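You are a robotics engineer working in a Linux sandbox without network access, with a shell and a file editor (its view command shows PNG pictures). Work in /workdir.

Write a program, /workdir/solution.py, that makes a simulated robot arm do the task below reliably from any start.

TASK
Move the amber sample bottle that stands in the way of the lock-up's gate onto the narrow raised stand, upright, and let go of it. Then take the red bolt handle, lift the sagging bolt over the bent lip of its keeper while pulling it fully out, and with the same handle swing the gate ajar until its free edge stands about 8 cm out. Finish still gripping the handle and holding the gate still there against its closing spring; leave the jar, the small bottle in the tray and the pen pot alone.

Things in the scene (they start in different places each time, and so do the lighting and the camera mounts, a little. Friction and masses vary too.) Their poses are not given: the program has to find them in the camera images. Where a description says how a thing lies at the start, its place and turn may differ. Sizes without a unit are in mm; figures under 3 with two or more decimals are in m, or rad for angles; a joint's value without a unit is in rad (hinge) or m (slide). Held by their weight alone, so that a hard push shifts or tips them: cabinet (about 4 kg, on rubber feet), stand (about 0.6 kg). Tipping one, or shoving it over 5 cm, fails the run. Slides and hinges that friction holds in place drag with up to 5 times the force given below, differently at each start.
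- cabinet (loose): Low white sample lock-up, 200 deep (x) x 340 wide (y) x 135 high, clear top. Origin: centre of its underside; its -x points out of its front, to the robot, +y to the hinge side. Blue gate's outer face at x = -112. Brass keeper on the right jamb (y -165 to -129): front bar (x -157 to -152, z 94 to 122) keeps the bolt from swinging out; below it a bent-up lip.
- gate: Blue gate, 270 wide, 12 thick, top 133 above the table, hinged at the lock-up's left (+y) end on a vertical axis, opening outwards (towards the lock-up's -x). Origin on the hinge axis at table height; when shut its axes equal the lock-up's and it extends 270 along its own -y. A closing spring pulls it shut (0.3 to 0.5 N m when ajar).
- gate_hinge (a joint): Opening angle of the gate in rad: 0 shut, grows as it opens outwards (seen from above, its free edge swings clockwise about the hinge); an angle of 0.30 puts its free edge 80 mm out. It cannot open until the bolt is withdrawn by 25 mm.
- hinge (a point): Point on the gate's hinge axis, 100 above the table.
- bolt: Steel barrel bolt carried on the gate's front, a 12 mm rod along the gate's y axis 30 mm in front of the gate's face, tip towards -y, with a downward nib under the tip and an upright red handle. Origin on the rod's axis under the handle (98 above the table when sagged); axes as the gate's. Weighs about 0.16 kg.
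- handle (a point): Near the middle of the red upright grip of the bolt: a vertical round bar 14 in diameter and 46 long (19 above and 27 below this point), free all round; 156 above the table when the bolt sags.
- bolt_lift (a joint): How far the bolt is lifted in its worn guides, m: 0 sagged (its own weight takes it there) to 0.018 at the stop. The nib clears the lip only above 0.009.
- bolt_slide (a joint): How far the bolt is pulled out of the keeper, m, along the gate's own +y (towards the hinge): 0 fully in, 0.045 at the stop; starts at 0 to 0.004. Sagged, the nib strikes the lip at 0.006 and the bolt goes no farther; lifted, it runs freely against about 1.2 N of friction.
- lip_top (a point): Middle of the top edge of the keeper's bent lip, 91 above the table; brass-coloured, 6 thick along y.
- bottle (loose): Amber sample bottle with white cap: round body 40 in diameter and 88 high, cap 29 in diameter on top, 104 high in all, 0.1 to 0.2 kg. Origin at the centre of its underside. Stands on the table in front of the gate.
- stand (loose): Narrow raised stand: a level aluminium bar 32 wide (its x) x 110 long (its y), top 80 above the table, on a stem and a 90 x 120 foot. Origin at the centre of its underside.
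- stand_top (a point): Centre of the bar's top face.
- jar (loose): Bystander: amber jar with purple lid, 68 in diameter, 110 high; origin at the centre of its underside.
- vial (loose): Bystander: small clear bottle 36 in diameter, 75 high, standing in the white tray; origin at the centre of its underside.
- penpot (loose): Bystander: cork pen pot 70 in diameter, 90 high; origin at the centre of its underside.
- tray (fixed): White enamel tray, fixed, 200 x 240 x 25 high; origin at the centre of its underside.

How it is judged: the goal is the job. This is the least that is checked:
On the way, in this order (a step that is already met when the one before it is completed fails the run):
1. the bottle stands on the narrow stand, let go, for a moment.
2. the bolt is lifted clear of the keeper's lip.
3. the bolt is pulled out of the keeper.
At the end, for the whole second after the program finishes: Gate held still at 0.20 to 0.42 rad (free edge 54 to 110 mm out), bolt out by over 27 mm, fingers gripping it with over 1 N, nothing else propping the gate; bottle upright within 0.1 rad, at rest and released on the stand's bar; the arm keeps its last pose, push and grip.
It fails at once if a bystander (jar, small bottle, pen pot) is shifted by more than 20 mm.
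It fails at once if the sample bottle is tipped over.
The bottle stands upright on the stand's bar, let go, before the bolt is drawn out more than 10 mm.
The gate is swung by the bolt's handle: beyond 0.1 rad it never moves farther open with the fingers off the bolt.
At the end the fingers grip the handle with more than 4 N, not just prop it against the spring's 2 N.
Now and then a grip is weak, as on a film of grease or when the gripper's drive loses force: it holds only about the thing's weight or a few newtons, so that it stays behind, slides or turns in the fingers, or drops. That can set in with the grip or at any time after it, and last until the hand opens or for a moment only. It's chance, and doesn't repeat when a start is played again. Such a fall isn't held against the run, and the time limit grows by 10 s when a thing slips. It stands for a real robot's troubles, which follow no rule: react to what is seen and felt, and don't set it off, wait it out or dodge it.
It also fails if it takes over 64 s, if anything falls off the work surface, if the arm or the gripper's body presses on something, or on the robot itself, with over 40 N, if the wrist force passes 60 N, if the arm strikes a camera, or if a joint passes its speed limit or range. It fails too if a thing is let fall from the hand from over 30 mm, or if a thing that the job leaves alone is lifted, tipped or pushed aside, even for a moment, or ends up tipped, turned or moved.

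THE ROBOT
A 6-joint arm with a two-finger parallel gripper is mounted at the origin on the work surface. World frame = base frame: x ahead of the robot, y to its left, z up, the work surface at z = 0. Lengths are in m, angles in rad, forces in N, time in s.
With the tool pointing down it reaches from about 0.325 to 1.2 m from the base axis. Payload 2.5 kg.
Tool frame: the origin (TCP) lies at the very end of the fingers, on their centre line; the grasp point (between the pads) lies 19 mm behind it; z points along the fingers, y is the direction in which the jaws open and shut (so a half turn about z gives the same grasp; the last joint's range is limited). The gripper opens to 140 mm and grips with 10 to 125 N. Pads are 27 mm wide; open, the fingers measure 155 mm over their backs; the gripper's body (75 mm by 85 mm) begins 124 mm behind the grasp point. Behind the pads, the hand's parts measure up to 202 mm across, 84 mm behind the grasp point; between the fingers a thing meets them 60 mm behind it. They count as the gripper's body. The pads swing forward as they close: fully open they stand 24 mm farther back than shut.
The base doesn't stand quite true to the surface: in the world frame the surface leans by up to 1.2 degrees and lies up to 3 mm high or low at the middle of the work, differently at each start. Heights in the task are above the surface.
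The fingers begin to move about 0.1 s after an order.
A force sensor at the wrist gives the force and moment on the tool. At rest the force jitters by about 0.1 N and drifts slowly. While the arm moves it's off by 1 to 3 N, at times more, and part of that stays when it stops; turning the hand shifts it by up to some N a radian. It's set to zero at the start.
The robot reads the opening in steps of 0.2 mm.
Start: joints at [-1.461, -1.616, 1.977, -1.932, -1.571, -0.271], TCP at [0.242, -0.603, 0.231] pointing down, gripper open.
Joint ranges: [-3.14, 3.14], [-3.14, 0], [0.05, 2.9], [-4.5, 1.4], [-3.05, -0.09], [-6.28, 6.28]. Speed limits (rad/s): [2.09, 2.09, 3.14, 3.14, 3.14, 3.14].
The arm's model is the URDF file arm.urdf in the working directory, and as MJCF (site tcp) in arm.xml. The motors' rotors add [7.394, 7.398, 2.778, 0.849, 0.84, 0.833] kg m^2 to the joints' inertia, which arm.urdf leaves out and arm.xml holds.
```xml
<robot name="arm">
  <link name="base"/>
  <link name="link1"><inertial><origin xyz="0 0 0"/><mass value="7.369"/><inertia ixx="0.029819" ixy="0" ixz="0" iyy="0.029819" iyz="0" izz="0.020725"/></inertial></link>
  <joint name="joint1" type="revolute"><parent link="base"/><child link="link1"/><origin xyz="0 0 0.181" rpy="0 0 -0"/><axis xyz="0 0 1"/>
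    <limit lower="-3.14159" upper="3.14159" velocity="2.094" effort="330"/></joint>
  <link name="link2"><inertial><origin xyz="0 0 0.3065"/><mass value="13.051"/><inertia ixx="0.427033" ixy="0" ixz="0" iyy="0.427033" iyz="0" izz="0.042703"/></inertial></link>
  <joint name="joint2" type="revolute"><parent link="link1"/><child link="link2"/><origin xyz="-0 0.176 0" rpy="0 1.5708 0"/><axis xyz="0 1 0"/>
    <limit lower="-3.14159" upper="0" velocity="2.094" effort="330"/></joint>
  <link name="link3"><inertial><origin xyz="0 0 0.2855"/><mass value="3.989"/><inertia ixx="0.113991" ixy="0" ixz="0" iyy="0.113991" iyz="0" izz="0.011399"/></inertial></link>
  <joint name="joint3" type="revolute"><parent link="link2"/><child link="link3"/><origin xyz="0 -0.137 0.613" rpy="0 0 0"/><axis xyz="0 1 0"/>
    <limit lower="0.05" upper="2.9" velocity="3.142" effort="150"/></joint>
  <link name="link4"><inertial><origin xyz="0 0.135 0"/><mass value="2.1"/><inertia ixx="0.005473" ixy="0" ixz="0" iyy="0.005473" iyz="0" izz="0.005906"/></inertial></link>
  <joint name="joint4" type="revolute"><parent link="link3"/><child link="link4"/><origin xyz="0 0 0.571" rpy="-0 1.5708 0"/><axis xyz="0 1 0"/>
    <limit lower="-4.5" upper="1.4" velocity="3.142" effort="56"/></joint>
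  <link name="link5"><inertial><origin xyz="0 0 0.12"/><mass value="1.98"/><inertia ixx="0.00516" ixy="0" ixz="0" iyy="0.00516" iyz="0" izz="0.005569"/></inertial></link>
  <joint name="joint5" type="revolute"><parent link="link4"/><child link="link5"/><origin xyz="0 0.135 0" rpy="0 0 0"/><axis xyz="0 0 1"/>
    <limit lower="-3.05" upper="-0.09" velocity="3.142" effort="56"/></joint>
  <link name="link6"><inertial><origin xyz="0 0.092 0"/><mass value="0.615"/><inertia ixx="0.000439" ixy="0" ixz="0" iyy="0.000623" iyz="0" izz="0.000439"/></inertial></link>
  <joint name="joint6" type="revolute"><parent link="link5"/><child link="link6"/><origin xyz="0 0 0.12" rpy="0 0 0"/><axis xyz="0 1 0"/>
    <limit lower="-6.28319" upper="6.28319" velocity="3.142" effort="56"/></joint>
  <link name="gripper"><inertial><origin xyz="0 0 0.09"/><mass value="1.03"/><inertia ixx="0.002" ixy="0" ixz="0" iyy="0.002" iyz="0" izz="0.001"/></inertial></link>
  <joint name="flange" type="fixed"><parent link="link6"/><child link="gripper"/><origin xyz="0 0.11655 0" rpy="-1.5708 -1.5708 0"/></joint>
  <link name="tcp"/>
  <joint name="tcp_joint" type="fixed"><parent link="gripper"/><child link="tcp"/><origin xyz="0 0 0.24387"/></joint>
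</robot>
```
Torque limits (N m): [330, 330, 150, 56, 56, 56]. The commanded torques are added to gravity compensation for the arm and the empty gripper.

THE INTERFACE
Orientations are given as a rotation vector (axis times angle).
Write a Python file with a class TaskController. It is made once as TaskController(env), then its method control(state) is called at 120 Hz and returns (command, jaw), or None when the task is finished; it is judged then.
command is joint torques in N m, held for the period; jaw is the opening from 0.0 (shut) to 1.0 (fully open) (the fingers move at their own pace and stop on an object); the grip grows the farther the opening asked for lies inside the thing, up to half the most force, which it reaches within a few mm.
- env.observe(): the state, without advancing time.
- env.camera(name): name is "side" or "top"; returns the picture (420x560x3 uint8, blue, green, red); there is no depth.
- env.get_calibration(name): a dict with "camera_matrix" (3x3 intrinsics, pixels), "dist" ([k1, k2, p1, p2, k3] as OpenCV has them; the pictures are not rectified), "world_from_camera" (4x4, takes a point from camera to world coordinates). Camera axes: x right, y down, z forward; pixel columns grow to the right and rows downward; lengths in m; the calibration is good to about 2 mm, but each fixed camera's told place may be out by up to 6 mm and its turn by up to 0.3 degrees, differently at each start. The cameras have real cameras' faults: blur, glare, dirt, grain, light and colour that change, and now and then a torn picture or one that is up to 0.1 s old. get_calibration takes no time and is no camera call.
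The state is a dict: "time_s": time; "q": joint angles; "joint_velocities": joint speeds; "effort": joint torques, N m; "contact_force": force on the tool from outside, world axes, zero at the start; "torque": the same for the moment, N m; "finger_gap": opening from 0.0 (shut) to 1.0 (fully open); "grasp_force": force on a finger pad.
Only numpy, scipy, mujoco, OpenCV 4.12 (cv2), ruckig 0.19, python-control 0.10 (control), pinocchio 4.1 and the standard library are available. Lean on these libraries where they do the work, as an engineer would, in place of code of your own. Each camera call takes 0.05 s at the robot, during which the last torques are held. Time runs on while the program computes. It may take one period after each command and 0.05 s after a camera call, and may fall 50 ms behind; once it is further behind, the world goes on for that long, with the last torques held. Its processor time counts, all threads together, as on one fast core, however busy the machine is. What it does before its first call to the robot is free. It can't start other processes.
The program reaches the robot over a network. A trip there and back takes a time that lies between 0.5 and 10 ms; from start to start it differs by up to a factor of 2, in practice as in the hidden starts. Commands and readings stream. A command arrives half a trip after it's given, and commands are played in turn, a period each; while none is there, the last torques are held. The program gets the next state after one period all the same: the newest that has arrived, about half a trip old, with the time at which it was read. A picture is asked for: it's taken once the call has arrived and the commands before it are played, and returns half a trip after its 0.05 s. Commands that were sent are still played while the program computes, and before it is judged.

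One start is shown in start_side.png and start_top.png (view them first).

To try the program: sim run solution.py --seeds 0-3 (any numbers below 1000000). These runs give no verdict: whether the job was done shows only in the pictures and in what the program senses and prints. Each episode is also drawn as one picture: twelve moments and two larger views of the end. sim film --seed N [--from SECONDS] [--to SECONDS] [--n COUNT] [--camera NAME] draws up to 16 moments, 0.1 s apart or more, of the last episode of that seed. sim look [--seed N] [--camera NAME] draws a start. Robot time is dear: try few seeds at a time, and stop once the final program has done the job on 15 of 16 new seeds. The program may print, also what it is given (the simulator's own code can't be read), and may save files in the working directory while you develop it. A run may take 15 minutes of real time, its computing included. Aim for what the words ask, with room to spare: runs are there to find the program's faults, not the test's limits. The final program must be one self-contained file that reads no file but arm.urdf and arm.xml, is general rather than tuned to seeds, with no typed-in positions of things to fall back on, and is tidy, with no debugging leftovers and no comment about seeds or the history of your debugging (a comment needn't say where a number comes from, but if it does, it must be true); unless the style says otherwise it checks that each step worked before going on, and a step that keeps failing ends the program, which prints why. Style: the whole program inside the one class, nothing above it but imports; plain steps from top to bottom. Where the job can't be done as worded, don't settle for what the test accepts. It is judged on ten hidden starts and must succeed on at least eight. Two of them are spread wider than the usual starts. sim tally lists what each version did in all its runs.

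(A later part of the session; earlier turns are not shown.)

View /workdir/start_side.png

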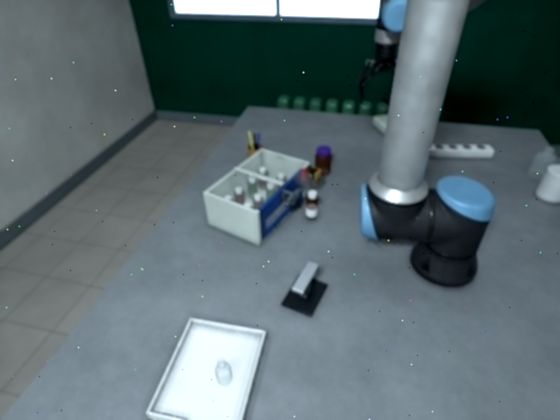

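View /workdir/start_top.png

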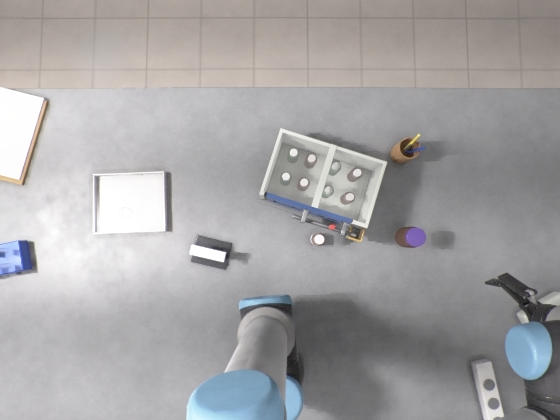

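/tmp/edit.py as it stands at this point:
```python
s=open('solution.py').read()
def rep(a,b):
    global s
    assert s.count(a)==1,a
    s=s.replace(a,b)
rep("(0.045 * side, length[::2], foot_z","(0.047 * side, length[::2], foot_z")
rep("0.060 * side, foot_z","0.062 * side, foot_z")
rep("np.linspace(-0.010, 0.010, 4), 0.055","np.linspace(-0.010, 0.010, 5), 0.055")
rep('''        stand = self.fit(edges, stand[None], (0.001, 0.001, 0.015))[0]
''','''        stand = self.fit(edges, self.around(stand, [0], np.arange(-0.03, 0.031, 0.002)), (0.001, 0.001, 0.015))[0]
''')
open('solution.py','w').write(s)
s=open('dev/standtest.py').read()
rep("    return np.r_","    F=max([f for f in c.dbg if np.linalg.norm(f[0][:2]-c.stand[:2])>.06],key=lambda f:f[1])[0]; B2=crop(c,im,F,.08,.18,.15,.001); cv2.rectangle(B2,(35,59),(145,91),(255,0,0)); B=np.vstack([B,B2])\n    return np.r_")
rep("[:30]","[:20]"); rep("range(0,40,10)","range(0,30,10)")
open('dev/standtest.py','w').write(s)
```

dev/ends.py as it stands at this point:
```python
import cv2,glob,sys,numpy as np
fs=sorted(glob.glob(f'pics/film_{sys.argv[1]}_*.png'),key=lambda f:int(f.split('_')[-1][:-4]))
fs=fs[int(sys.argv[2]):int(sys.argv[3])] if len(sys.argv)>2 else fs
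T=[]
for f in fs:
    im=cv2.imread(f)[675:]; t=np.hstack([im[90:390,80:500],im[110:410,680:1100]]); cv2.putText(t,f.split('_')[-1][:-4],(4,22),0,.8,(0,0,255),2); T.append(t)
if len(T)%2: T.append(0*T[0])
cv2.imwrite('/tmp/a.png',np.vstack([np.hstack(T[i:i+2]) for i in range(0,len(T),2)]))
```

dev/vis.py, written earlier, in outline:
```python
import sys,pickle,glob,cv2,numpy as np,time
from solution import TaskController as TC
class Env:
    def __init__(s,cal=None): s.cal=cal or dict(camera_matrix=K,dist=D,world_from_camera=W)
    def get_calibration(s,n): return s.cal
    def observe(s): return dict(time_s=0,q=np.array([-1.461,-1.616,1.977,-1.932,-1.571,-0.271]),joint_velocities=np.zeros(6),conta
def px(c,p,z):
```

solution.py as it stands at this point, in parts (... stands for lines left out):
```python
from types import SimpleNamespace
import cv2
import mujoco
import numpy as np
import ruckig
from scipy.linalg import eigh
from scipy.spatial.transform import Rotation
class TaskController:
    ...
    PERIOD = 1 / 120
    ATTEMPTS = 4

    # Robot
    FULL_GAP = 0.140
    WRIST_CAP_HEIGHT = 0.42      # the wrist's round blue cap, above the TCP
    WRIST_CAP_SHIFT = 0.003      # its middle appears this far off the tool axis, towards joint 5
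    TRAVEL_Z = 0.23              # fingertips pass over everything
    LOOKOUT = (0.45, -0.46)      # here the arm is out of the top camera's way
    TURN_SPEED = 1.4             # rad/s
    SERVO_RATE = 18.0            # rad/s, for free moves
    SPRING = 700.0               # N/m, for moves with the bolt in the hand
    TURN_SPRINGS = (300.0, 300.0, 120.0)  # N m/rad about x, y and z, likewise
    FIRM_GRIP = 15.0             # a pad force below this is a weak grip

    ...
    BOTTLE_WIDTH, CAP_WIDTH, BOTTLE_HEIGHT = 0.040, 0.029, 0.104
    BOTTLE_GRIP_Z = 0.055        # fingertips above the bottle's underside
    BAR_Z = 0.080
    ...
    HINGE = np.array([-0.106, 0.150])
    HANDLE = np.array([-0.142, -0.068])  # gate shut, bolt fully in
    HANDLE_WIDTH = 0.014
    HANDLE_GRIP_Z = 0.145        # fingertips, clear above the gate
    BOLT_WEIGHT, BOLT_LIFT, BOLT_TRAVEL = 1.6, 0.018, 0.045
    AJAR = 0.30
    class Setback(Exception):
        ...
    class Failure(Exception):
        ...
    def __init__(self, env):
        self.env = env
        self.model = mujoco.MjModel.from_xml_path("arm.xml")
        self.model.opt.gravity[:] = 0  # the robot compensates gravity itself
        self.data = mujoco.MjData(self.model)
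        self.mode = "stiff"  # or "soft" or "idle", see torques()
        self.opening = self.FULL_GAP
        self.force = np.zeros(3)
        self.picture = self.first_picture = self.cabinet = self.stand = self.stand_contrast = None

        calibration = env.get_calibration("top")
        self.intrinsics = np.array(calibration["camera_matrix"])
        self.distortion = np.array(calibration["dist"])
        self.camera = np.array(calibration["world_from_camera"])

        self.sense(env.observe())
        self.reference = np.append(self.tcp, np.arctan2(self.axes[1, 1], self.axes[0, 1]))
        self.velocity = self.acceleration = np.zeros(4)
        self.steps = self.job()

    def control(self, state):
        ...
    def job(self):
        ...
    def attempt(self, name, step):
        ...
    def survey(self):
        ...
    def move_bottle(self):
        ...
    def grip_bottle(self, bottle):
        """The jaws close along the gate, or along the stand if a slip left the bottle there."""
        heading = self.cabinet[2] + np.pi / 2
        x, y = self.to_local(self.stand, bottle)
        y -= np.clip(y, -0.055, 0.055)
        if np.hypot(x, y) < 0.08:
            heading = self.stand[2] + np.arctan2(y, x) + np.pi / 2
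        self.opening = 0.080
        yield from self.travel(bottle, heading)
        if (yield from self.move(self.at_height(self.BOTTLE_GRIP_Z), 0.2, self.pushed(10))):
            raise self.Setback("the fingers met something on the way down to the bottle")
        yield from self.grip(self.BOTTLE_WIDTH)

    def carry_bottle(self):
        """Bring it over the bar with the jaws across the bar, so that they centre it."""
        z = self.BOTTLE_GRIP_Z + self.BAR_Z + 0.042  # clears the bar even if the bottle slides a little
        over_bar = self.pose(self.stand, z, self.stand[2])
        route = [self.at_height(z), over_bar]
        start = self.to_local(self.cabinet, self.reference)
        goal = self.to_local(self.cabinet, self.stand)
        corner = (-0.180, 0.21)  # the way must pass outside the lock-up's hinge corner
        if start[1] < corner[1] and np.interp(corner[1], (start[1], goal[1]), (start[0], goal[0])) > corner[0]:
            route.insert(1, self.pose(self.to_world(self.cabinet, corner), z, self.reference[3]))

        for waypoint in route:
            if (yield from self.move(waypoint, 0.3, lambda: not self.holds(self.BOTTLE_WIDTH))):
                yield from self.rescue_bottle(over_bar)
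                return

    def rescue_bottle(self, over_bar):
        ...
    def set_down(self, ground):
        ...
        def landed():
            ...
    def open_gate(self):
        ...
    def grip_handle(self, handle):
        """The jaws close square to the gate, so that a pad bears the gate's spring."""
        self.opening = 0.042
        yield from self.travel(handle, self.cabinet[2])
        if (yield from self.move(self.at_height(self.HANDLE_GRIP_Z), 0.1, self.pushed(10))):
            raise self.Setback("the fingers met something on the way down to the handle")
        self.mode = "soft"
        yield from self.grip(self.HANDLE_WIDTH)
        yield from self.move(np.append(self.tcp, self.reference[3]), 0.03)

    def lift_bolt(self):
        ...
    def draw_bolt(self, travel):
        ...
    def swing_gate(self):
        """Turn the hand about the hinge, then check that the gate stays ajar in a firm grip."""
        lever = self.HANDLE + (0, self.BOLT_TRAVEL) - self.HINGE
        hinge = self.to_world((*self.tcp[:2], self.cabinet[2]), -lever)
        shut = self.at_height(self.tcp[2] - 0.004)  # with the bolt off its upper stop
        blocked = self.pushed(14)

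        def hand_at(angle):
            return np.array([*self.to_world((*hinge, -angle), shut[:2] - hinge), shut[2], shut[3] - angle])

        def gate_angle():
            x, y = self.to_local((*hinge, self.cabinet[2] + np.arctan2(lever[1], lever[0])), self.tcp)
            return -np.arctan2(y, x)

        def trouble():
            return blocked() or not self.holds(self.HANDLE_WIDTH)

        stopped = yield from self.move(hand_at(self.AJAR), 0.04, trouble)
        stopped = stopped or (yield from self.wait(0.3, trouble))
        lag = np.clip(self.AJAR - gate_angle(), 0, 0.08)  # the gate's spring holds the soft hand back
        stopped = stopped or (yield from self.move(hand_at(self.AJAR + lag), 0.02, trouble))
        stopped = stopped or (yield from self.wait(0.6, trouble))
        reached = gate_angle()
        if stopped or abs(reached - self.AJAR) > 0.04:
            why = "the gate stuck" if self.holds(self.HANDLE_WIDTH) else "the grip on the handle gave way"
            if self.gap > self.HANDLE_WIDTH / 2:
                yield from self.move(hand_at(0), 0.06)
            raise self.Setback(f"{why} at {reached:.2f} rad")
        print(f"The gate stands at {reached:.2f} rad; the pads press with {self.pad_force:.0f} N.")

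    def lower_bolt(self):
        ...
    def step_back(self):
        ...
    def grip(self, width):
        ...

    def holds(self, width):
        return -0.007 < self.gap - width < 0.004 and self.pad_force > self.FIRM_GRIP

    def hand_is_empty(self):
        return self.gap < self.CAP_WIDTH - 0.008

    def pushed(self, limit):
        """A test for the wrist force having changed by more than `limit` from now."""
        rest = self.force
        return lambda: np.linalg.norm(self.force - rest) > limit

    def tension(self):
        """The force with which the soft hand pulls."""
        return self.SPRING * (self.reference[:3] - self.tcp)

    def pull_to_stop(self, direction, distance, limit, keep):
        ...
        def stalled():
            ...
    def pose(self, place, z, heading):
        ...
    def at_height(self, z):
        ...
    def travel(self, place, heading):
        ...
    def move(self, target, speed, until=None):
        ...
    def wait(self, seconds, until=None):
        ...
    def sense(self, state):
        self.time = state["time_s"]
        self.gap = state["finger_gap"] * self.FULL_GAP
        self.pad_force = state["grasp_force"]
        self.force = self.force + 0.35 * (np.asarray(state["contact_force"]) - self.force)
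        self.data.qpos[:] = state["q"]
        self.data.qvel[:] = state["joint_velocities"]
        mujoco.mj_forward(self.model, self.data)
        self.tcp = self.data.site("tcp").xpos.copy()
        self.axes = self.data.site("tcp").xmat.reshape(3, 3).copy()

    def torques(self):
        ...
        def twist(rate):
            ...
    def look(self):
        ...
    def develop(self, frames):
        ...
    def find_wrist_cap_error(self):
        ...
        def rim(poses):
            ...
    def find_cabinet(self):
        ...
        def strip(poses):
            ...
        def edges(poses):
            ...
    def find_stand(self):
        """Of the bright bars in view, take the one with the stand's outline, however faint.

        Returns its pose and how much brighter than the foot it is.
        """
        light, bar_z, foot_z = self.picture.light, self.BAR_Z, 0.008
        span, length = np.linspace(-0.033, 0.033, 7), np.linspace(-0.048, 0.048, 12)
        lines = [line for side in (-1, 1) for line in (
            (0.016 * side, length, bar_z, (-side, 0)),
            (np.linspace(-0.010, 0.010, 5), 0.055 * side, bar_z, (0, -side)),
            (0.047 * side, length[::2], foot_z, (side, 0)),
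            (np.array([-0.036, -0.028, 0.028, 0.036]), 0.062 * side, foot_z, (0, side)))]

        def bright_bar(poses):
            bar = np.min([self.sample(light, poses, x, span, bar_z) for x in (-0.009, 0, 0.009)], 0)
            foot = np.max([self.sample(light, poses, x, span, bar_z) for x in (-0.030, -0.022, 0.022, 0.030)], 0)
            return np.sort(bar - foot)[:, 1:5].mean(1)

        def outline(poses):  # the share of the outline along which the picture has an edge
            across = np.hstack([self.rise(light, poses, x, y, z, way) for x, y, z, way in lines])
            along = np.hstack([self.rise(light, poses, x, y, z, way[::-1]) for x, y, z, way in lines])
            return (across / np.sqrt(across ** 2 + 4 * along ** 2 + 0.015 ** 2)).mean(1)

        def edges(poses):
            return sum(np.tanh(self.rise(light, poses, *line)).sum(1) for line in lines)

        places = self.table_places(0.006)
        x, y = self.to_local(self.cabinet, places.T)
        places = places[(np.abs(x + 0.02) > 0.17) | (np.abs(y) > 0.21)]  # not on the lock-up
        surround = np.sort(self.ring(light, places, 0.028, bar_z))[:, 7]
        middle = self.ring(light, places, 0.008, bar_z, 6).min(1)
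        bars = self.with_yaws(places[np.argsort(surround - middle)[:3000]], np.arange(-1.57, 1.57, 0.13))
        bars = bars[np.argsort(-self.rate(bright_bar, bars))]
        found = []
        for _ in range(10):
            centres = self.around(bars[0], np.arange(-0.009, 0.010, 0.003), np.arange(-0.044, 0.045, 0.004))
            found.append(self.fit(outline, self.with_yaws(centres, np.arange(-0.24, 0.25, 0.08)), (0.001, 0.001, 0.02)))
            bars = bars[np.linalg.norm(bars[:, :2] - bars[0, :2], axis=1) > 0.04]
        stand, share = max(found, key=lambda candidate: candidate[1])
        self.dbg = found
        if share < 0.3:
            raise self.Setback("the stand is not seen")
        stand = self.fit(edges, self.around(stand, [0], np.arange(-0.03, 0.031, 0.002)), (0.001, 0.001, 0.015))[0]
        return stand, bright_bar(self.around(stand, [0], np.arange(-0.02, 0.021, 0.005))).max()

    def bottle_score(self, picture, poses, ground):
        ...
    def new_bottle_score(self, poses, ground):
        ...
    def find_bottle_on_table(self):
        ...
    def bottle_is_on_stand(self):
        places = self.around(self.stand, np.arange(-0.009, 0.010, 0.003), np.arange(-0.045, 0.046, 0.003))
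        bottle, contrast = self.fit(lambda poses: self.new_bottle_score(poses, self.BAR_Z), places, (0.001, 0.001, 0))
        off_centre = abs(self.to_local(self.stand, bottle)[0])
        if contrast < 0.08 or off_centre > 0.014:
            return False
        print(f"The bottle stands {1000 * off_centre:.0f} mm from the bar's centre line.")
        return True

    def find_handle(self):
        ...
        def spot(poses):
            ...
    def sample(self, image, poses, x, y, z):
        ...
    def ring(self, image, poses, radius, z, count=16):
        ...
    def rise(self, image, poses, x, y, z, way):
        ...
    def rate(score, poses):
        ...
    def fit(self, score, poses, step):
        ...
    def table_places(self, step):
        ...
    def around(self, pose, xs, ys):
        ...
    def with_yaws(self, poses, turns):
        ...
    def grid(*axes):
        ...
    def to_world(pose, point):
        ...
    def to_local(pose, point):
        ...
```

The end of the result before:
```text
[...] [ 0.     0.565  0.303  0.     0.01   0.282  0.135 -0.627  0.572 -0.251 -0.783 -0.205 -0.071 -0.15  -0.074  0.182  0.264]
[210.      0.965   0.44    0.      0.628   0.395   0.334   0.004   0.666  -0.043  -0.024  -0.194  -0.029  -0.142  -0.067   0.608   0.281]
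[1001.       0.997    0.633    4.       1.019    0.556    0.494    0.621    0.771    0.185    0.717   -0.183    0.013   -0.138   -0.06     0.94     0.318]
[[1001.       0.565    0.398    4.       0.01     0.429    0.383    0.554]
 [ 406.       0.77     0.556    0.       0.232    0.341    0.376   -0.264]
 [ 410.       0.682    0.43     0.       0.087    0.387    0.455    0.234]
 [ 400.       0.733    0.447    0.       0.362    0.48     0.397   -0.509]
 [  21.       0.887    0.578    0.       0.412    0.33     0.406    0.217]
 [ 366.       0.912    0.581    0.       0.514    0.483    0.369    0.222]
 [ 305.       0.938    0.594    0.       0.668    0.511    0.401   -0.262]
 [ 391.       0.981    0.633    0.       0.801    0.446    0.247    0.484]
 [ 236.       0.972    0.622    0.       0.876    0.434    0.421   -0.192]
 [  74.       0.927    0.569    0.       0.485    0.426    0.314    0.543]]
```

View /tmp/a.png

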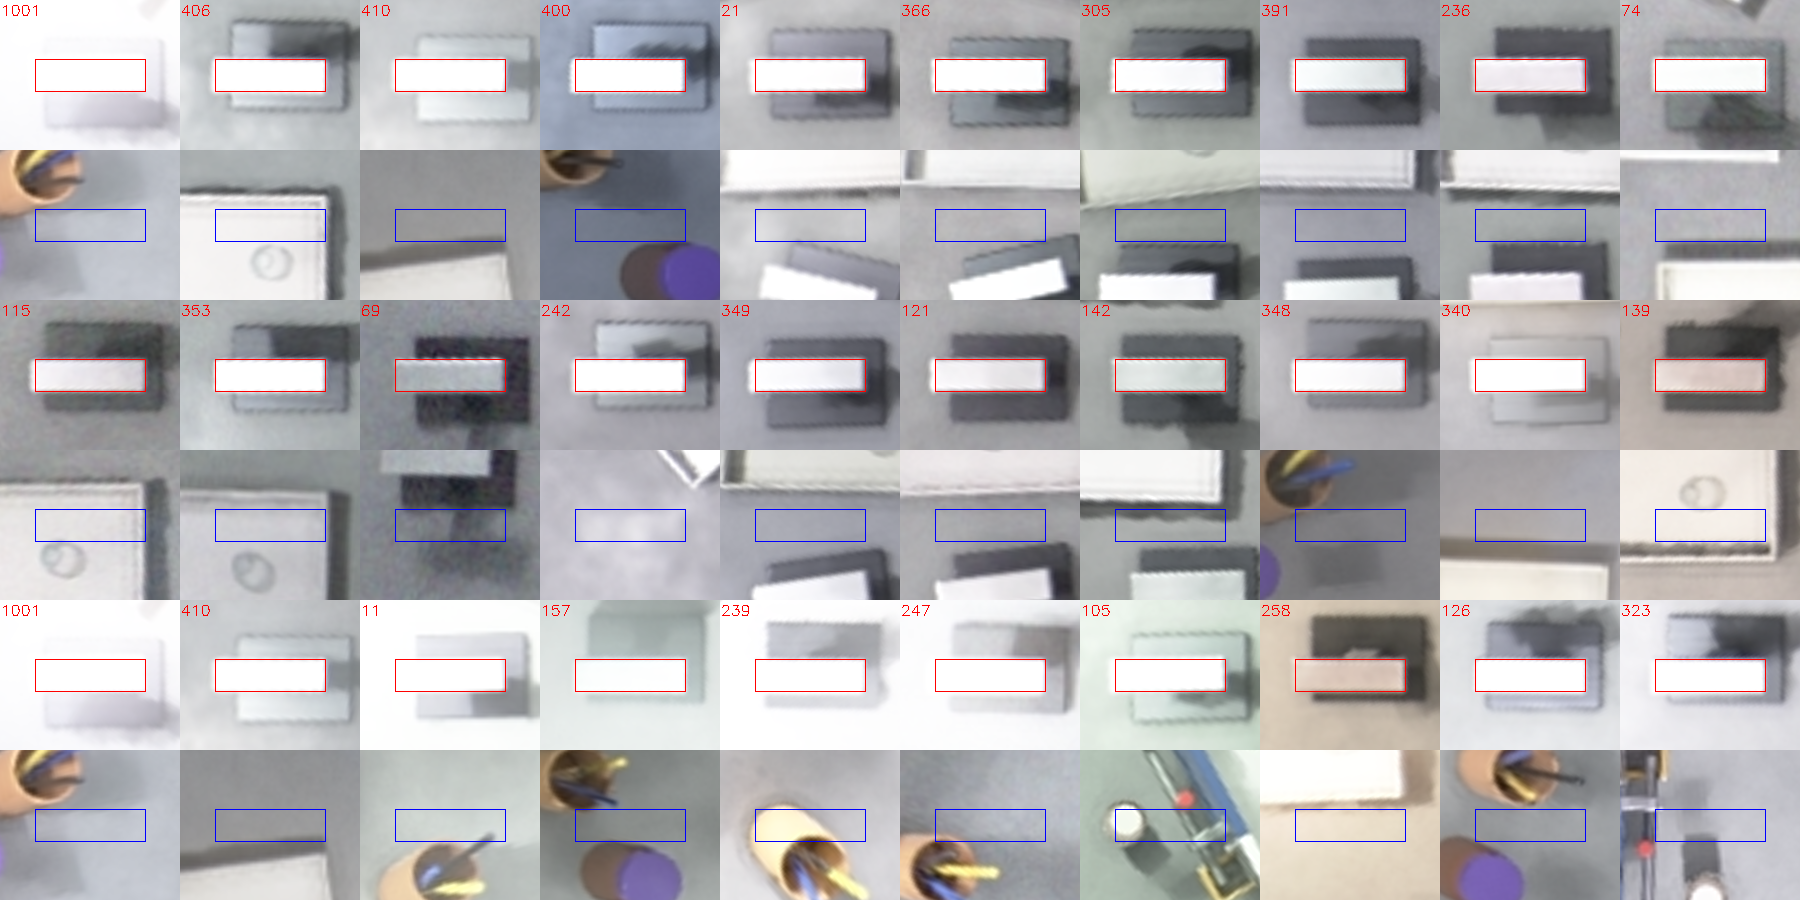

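```bash
cd /workdir; cat > /tmp/edit.py <<'E'
s=open('solution.py').read()
def rep(a,b):
    global s
    assert s.count(a)==1,a
    s=s.replace(a,b)
rep("        self.dbg = found\n","")
rep("if share < 0.3:","if share < 0.5:")
rep("LOOKOUT = (0.45, -0.46) ","LOOKOUT = (0.45, -0.50) ")
rep('''        corner = (-0.180, 0.21)  # the way must pass outside the lock-up's hinge corner
        if start[1] < corner[1] and np.interp(corner[1], (start[1], goal[1]), (start[0], goal[0])) > corner[0]:
            route.insert(1, self.pose(self.to_world(self.cabinet, corner), z, self.reference[3]))

        for waypoint in route:
            if (yield from self.move(waypoint, 0.3, lambda: not self.holds(self.BOTTLE_WIDTH))):
                yield from self.rescue_bottle(over_bar)
                return
''','''        x, y = np.linspace(start, goal, 50).T
        if np.any((x > -0.175) & (np.abs(y) < 0.21)):  # go round the lock-up's corner
            corner = self.to_world(self.cabinet, (min(start[0], -0.185), np.copysign(0.21, goal[1])))
            route.insert(1, self.pose(corner, z, self.reference[3]))
        trouble = []

        def watch():
            if not self.holds(self.BOTTLE_WIDTH):
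                trouble.append("slip")
            elif self.knocked():
                trouble.append("knock")
            return bool(trouble)

        for waypoint in route:
            if (yield from self.move(waypoint, 0.3, watch)):
                break
        if "slip" in trouble:
            yield from self.rescue_bottle(over_bar)
        elif "knock" in trouble:
            yield from self.move(route[0], 0.2)
            yield from self.set_down(0.0)
            raise self.Setback("the bottle met something on the way, so it was put back")
''')
rep("self.BOTTLE_GRIP_Z), 0.2, self.pushed(10))","self.BOTTLE_GRIP_Z), 0.2, self.knocked)")
rep("self.HANDLE_GRIP_Z), 0.1, self.pushed(10))","self.HANDLE_GRIP_Z), 0.1, self.knocked)")
rep('''    def pushed(self, limit):
        """A test for the wrist force having changed by more than `limit` from now."""
        rest = self.force
        return lambda: np.linalg.norm(self.force - rest) > limit
''','''    def knocked(self):
        """Whether the wrist force has jumped; its zero wanders slowly as the arm moves."""
        return np.linalg.norm(self.force - self.force_trend) > 10
''')
rep("        blocked = self.pushed(14)\n","")
rep("return blocked() or not self.holds(self.HANDLE_WIDTH)","return np.linalg.norm(self.tension()[:2]) > 12 or not self.holds(self.HANDLE_WIDTH)")
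rep("        self.force = np.zeros(3)\n","        self.force = self.force_trend = np.zeros(3)\n")
rep('''        self.data.qpos[:] = state["q"]
''','''        self.force_trend = self.force_trend + 0.04 * (self.force - self.force_trend)
        self.data.qpos[:] = state["q"]
''')
rep('''        if contrast < 0.08 or off_centre > 0.014:
''','''        # Glare that fades the stand fades the bottle too.
        if contrast < np.clip(self.stand_contrast, 0.03, 0.08) or off_centre > 0.014:
''')
open('solution.py','w').write(s)
E
python /tmp/edit.py; python - <<'E'
import pickle,glob,numpy as np
for f in sorted(glob.glob('/workdir/dev/data/run*')):
    L=pickle.load(open(f,'rb'))['log']; F=T=np.zeros(3); m=0; ten=0
    for r in L:
        F=F+.35*(r[4]-F); T=T+.04*(F-T)
        if r[1] in('carry_bottle/move','grip_bottle/move','grip_handle/move'): m=max(m,np.linalg.norm(F-T))
        if 'swing' in r[1]: ten=max(ten,700*np.linalg.norm(r[2][:2]-r[3][:2]))
    print('largest jump in free moves %.1f N, swing tension %.1f N'%(m,ten))
E
sim run solution.py --seeds 1001; sim run solution.py --seeds 410
```

```text
largest jump in free moves 4.2 N, swing tension 3.9 N
largest jump in free moves 4.0 N, swing tension 3.8 N
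largest jump in free moves 4.1 N, swing tension 4.6 N
largest jump in free moves 4.6 N, swing tension 3.8 N
largest jump in free moves 4.1 N, swing tension 4.7 N
largest jump in free moves 5.0 N, swing tension 3.6 N
largest jump in free moves 5.1 N, swing tension 3.7 N
seed 1001: ran (26.72 s, 0.3 s of it while the program computed)
  peaks (forces smoothed over 0.04 s; joint_speed as a share of its limit): {'wrist_N': 11.59, 'joint_speed': 0.68}
  printed:
    The bottle stands 2 mm from the bar's centre line.
    The gate stands at 0.30 rad; the pads press with 62 N.
    Done: the bottle is on the stand and the gate is held ajar.
seed 1001 drawn, picture: /workdir/pics/film_20_1001.png
1 run
seed 410: ran (26.46 s, 0.29 s of it while the program computed)
  peaks (forces smoothed over 0.04 s; joint_speed as a share of its limit): {'wrist_N': 11.28, 'joint_speed': 0.54}
  printed:
    The bottle stands 3 mm from the bar's centre line.
    The gate stands at 0.30 rad; the pads press with 62 N.
    Done: the bottle is on the stand and the gate is held ajar.
seed 410 drawn, picture: /workdir/pics/film_21_410.png
1 run
```

```bash
cd /workdir; cp pics/film_21_410.png pics/film_20_410.png; python dev/ends.py 20; rm pics/film_20_410.png; cp /tmp/a.png /tmp/c.png; sim run solution.py --seeds 2000-2007 | grep -v drawn
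```

View /tmp/c.png

```text
seed 2000: ran (28.12 s, 0.31 s of it while the program computed)
  peaks (forces smoothed over 0.04 s; joint_speed as a share of its limit): {'wrist_N': 11.32, 'joint_speed': 0.55}
  printed:
    The bottle stands 3 mm from the bar's centre line.
    The gate stands at 0.30 rad; the pads press with 62 N.
    Done: the bottle is on the stand and the gate is held ajar.
seed 2001: ran (28.21 s, 0.31 s of it while the program computed)
  peaks (forces smoothed over 0.04 s; joint_speed as a share of its limit): {'wrist_N': 10.81, 'joint_speed': 0.55}
  printed:
    The bottle stands 3 mm from the bar's centre line.
    The gate stands at 0.30 rad; the pads press with 62 N.
    Done: the bottle is on the stand and the gate is held ajar.
seed 2002: ran (25.8 s, 0.28 s of it while the program computed)
  peaks (forces smoothed over 0.04 s; joint_speed as a share of its limit): {'wrist_N': 8.92, 'joint_speed': 0.52}
  printed:
    The bottle stands 1 mm from the bar's centre line.
    The gate stands at 0.30 rad; the pads press with 62 N.
    Done: the bottle is on the stand and the gate is held ajar.
seed 2003: ran (27.97 s, 0.29 s of it while the program computed)
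  peaks (forces smoothed over 0.04 s; joint_speed as a share of its limit): {'wrist_N': 9.65, 'joint_speed': 0.58}
  printed:
    The bottle stands 1 mm from the bar's centre line.
    The gate stands at 0.30 rad; the pads press with 62 N.
    Done: the bottle is on the stand and the gate is held ajar.
seed 2004: ran (27.89 s, 0.29 s of it while the program computed)
  peaks (forces smoothed over 0.04 s; joint_speed as a share of its limit): {'wrist_N': 11.89, 'joint_speed': 0.53}
  printed:
    The bottle stands 1 mm from the bar's centre line.
    The gate stands at 0.30 rad; the pads press with 62 N.
    Done: the bottle is on the stand and the gate is held ajar.
seed 2005: ran (27.16 s, 0.31 s of it while the program computed)
  peaks (forces smoothed over 0.04 s; joint_speed as a share of its limit): {'wrist_N': 9.96, 'joint_speed': 0.52}
  printed:
    The bottle stands 5 mm from the bar's centre line.
    The gate stands at 0.30 rad; the pads press with 62 N.
    Done: the bottle is on the stand and the gate is held ajar.
seed 2006: ran (26.82 s, 0.29 s of it while the program computed)
  peaks (forces smoothed over 0.04 s; joint_speed as a share of its limit): {'wrist_N': 8.33, 'joint_speed': 0.54}
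  printed:
    The bottle stands 2 mm from the bar's centre line.
    The gate stands at 0.30 rad; the pads press with 62 N.
    Done: the bottle is on the stand and the gate is held ajar.
seed 2007: ran (26.86 s, 0.29 s of it while the program computed)
  peaks (forces smoothed over 0.04 s; joint_speed as a share of its limit): {'wrist_N': 8.32, 'joint_speed': 0.58}
  printed:
    The bottle stands 3 mm from the bar's centre line.
    The gate stands at 0.30 rad; the pads press with 62 N.
    Done: the bottle is on the stand and the gate is held ajar.
8 run
```

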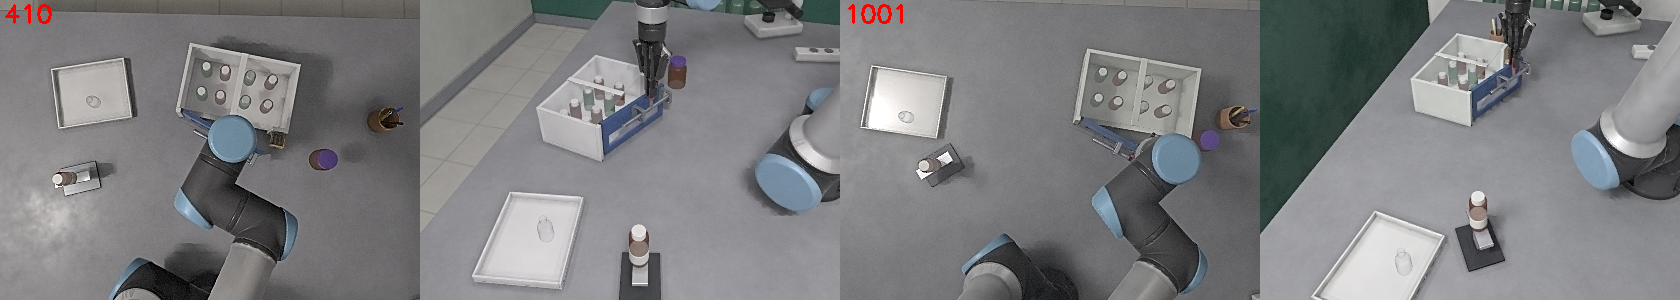

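```bash
cd /workdir; sim run solution.py --seeds 2008-2015 | grep -v drawn; ls pics | grep _20; n=$(ls pics | grep _2000.png | cut -d_ -f2); python dev/ends.py $n; cp /tmp/a.png /tmp/c.png; n=$(ls pics | grep _2008.png | cut -d_ -f2); python dev/ends.py $n
```

View /tmp/c.png

View /tmp/a.png

```text
seed 2008: ran (25.96 s, 0.3 s of it while the program computed)
  peaks (forces smoothed over 0.04 s; joint_speed as a share of its limit): {'wrist_N': 9.06, 'joint_speed': 0.51}
  printed:
    The bottle stands 3 mm from the bar's centre line.
    The gate stands at 0.30 rad; the pads press with 62 N.
    Done: the bottle is on the stand and the gate is held ajar.
seed 2009: ran (25.32 s, 0.28 s of it while the program computed)
  peaks (forces smoothed over 0.04 s; joint_speed as a share of its limit): {'wrist_N': 8.08, 'joint_speed': 0.57}
  printed:
    The bottle stands 0 mm from the bar's centre line.
    The gate stands at 0.30 rad; the pads press with 62 N.
    Done: the bottle is on the stand and the gate is held ajar.
seed 2010: ran (25.9 s, 0.28 s of it while the program computed)
  peaks (forces smoothed over 0.04 s; joint_speed as a share of its limit): {'wrist_N': 10.07, 'joint_speed': 0.55}
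  printed:
    The bottle stands 4 mm from the bar's centre line.
    The gate stands at 0.30 rad; the pads press with 62 N.
    Done: the bottle is on the stand and the gate is held ajar.
seed 2011: ran (26.12 s, 0.3 s of it while the program computed)
  peaks (forces smoothed over 0.04 s; joint_speed as a share of its limit): {'wrist_N': 11.39, 'joint_speed': 0.51}
  printed:
    The bottle stands 0 mm from the bar's centre line.
    The gate stands at 0.30 rad; the pads press with 62 N.
    Done: the bottle is on the stand and the gate is held ajar.
seed 2012: ran (27.62 s, 0.28 s of it while the program computed)
  peaks (forces smoothed over 0.04 s; joint_speed as a share of its limit): {'wrist_N': 9.41, 'joint_speed': 0.65}
  printed:
    6.3 s: poor grip (40 mm, 3 N), opening again.
    The bottle stands 3 mm from the bar's centre line.
    The gate stands at 0.30 rad; the pads press with 62 N.
    Done: the bottle is on the stand and the gate is held ajar.
seed 2013: ran (27.47 s, 0.29 s of it while the program computed)
  peaks (forces smoothed over 0.04 s; joint_speed as a share of its limit): {'wrist_N': 11.43, 'joint_speed': 0.52}
  printed:
    The bottle stands 2 mm from the bar's centre line.
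    The gate stands at 0.30 rad; the pads press with 62 N.
    Done: the bottle is on the stand and the gate is held ajar.
seed 2014: ran (25.62 s, 0.29 s of it while the program computed)
  peaks (forces smoothed over 0.04 s; joint_speed as a share of its limit): {'wrist_N': 8.76, 'joint_speed': 0.58}
  printed:
    The bottle stands 1 mm from the bar's centre line.
    The gate stands at 0.30 rad; the pads press with 62 N.
    Done: the bottle is on the stand and the gate is held ajar.
seed 2015: ran (28.56 s, 0.29 s of it while the program computed)
  peaks (forces smoothed over 0.04 s; joint_speed as a share of its limit): {'wrist_N': 10.02, 'joint_speed': 0.65}
  printed:
    The bottle stands 2 mm from the bar's centre line.
    The gate stands at 0.30 rad; the pads press with 62 N.
    Done: the bottle is on the stand and the gate is held ajar.
8 run
film_20_1001.png
film_29_2000.png
film_29_2001.png
film_29_2002.png
film_29_2003.png
film_29_2004.png
film_29_2005.png
film_29_2006.png
film_29_2007.png
film_37_2008.png
film_37_2009.png
film_37_2010.png
film_37_2011.png
film_37_2012.png
film_37_2013.png
film_37_2014.png
film_37_2015.png
```

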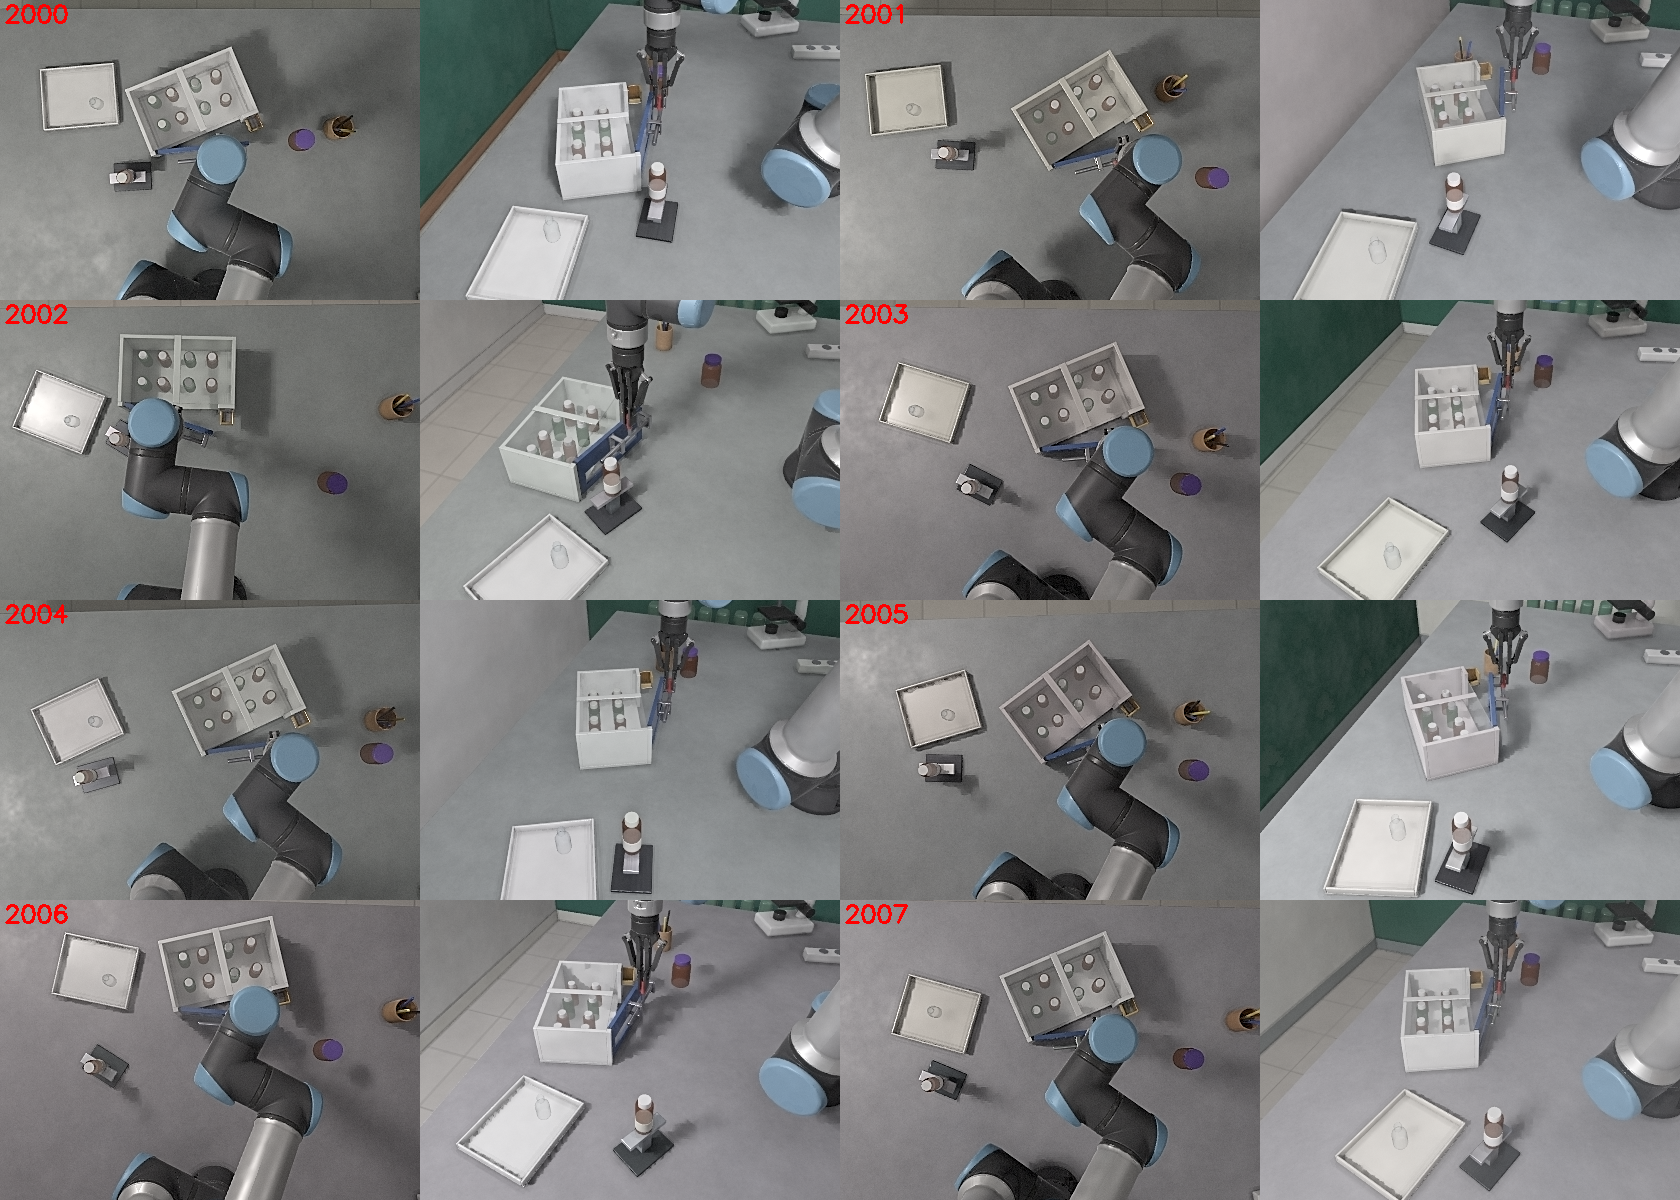

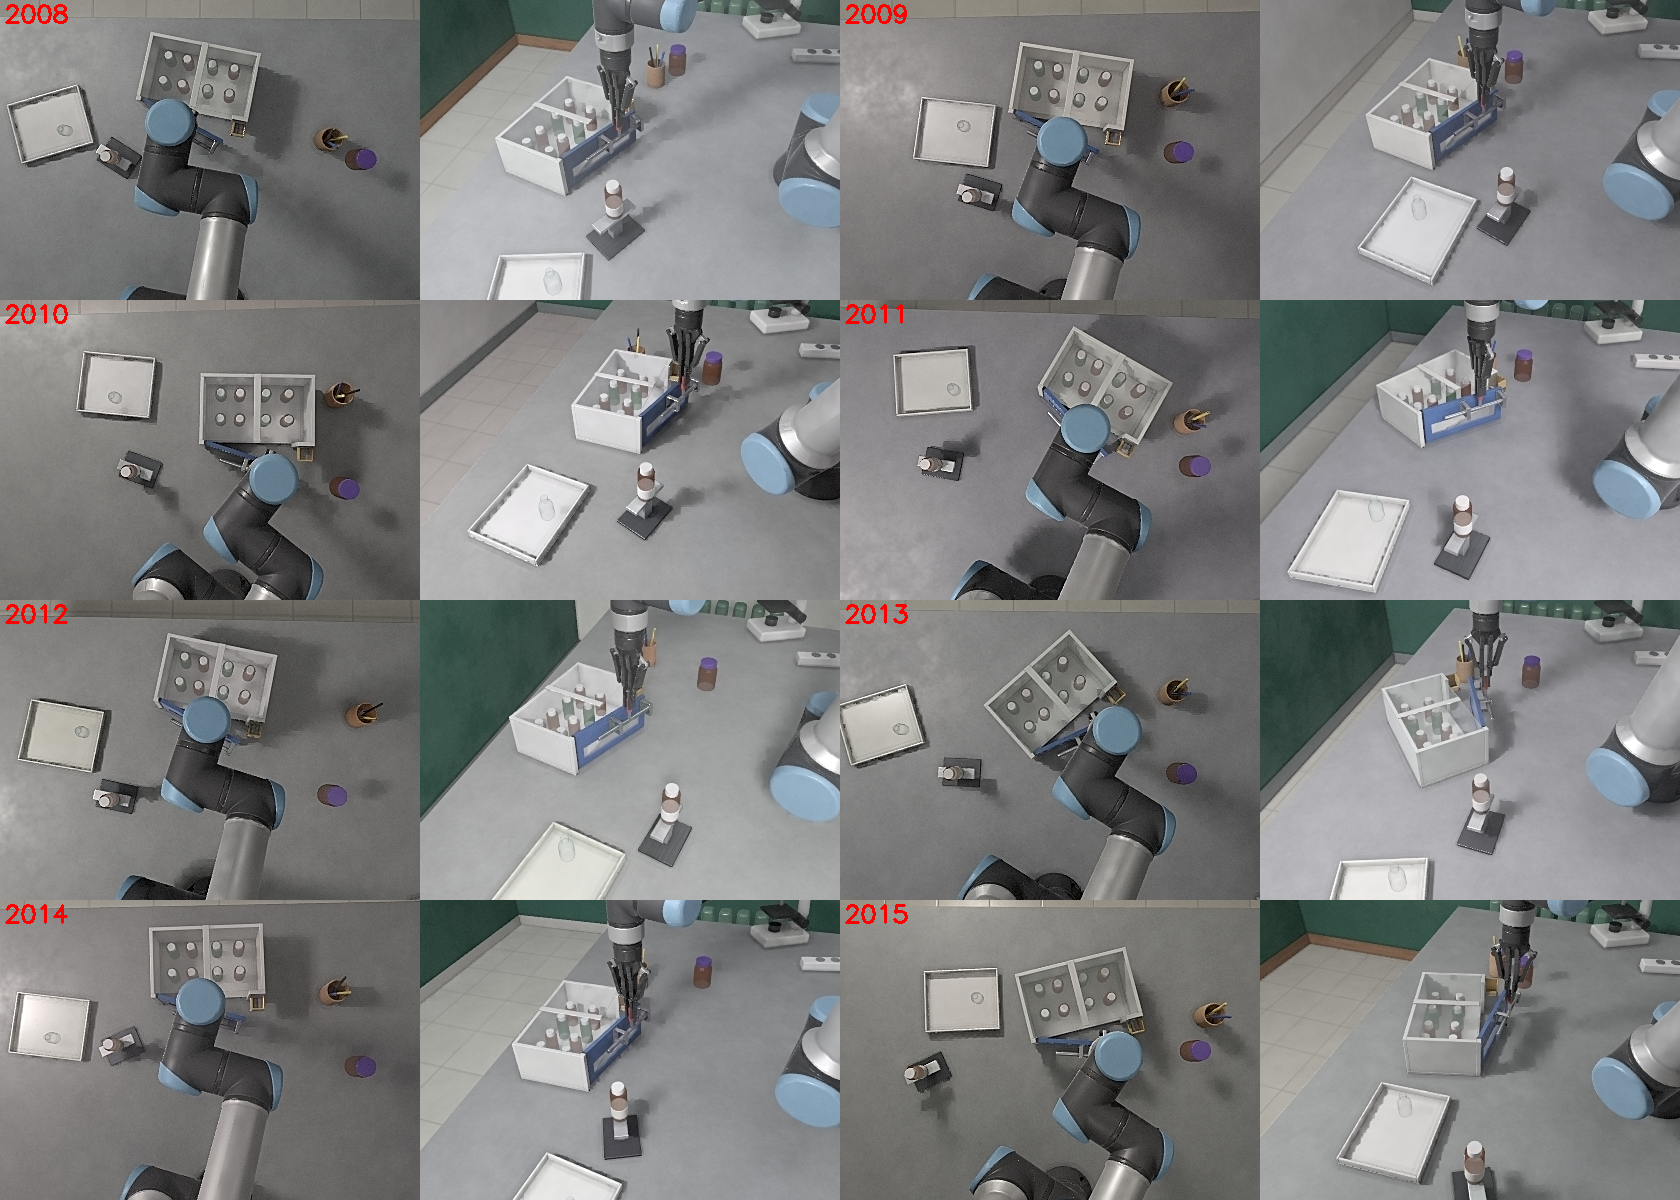

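```bash
cd /workdir; cat > dev/mock.py <<'E'
# crude kinematic stand-in for the world, only to execute every recovery branch
import sys; sys.path[:0]=['.','dev']
from vis import *
im=cv2.imread('dev/looks/top_8.png')
class M(TC):
    placed=False; fault=None
    def torques(s): return np.zeros(6)
    def find_wrist_cap_error(s): return np.zeros(2)
    def bottle_is_on_stand(s): return s.placed
def run(name,faults):
    e=Env(); e.camera=lambda n:im; c=M(e); c.sense=lambda st:None; t=0; print('--',name)
    while 1:
        g=c.steps; ph=[]
        while g is not None: ph.append(g.gi_code.co_name); g=g.gi_yieldfrom
        ph='/'.join(ph); c.time=t=t+1/120; p=c.reference[:3].copy(); c.force=np.zeros(3)
        w=.014 if c.mode=='soft' else .040; c.gap=max(c.opening,w); c.pad_force=60*(c.opening==0)
        near=c.stand is not None and np.linalg.norm(p[:2]-c.stand[:2])
        if 'set_down' in ph and p[2]<(.135 if near<.02 else .055): c.force[2]=9; c.placed=near<.02
        if c.mode=='soft':
            p[2]=np.clip(p[2],.145,.163)
            if 'draw' in ph: l=c.to_local(c.cabinet,p); p[:2]=c.to_world(c.cabinet,(l[0],min(l[1],-.023)))
        c.tcp=p
        if c.opening>0: c.fault=None
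        if faults and not c.fault and faults[0][0](ph,near): c.fault=faults.pop(0)[1]
        if c.fault=='weak': c.pad_force=3
        if c.fault=='empty': c.gap=0
        if c.fault=='cap': c.gap=.027
        if c.fault=='knock': c.force=np.array([20.,0,0]); c.fault=None
        if c.control(None) is None: break
car=lambda d:(lambda ph,n:'carry' in ph and n<d); at=lambda k:(lambda ph,n:k in ph)
run('bottle',[(car(.25),'weak'),(car(.25),'empty'),(car(.2),'knock'),(car(.06),'cap')])
run('handle',[(at('lift_bolt'),'weak'),(at('draw_bolt'),'empty'),(at('swing_gate/wait'),'weak')])
run('keeps failing',[(car(9),'empty')]*4)
E
python dev/mock.py; grep -nE "note|dbg|seed|pushed|debug" solution.py; awk 'length>120' solution.py; wc -l solution.py; sim tally solution.py; sim tally | tail -40
```

```text
-- bottle
10.0 s, moving the bottle: the grip on the bottle gave way, so it was set down.
18.1 s, moving the bottle: the bottle slipped out of the fingers.
29.8 s, moving the bottle: the bottle met something on the way, so it was put back.
38.7 s: the grip on the bottle gave way over the stand.
The gate stands at 0.30 rad; the pads press with 60 N.
Done: the bottle is on the stand and the gate is held ajar.
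-- handle
17.4 s, opening the gate: the handle slipped in the fingers.
24.9 s, opening the gate: the handle slipped in the fingers.
37.7 s, opening the gate: the grip on the handle gave way at 0.30 rad.
The gate stands at 0.30 rad; the pads press with 60 N.
Done: the bottle is on the stand and the gate is held ajar.
-- keeps failing
5.8 s, moving the bottle: the bottle slipped out of the fingers.
12.1 s, moving the bottle: the bottle slipped out of the fingers.
18.4 s, moving the bottle: the bottle slipped out of the fingers.
24.6 s, moving the bottle: the bottle slipped out of the fingers.
Stopped: moving the bottle failed 4 times.
637 solution.py
version 1, dev/cap.py: 3 runs, on seeds 9-11; peak wrist force 0 N, highest fall 0 mm, largest shift of a thing to be left alone 0 mm
version 2, dev/exp1.py: 1 runs, on seeds 0; peak wrist force 2 N, highest fall 0 mm, largest shift of a thing to be left alone 0 mm
version 3, dev/logged.py: 1 runs, on seeds 0; peak wrist force 13 N, highest fall 0 mm, largest shift of a thing to be left alone 0 mm
version 4, dev/logged.py: 4 runs, on seeds 8-11; peak wrist force 13 N, highest fall 0 mm, largest shift of a thing to be left alone 0 mm
version 5, dev/logged.py: 1 runs, on seeds 1; peak wrist force 12 N, highest fall 1 mm, largest shift of a thing to be left alone 0 mm
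version 6, dev/logged.py: 1 runs, on seeds 70; peak wrist force 12 N, highest fall 0 mm, largest shift of a thing to be left alone 0 mm
version 7, solution.py: 8 runs, on seeds 1000-1007; peak wrist force 33 N, highest fall 564 mm, largest shift of a thing to be left alone 120 mm
version 8, solution.py as it stands: 18 runs, on seeds 410,1001,2000-2015; peak wrist force 12 N, highest fall 0 mm, largest shift of a thing to be left alone 0 mm
version 1, dev/cap.py: 3 runs, on seeds 9-11; peak wrist force 0 N, highest fall 0 mm, largest shift of a thing to be left alone 0 mm
version 2, dev/exp1.py: 1 runs, on seeds 0; peak wrist force 2 N, highest fall 0 mm, largest shift of a thing to be left alone 0 mm
version 3, dev/logged.py: 1 runs, on seeds 0; peak wrist force 13 N, highest fall 0 mm, largest shift of a thing to be left alone 0 mm
version 4, dev/logged.py: 4 runs, on seeds 8-11; peak wrist force 13 N, highest fall 0 mm, largest shift of a thing to be left alone 0 mm
version 5, dev/logged.py: 1 runs, on seeds 1; peak wrist force 12 N, highest fall 1 mm, largest shift of a thing to be left alone 0 mm
version 6, dev/logged.py: 1 runs, on seeds 70; peak wrist force 12 N, highest fall 0 mm, largest shift of a thing to be left alone 0 mm
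version 7, solution.py: 8 runs, on seeds 1000-1007; peak wrist force 33 N, highest fall 564 mm, largest shift of a thing to be left alone 120 mm
version 8, solution.py as it stands: 18 runs, on seeds 410,1001,2000-2015; peak wrist force 12 N, highest fall 0 mm, largest shift of a thing to be left alone 0 mm
```

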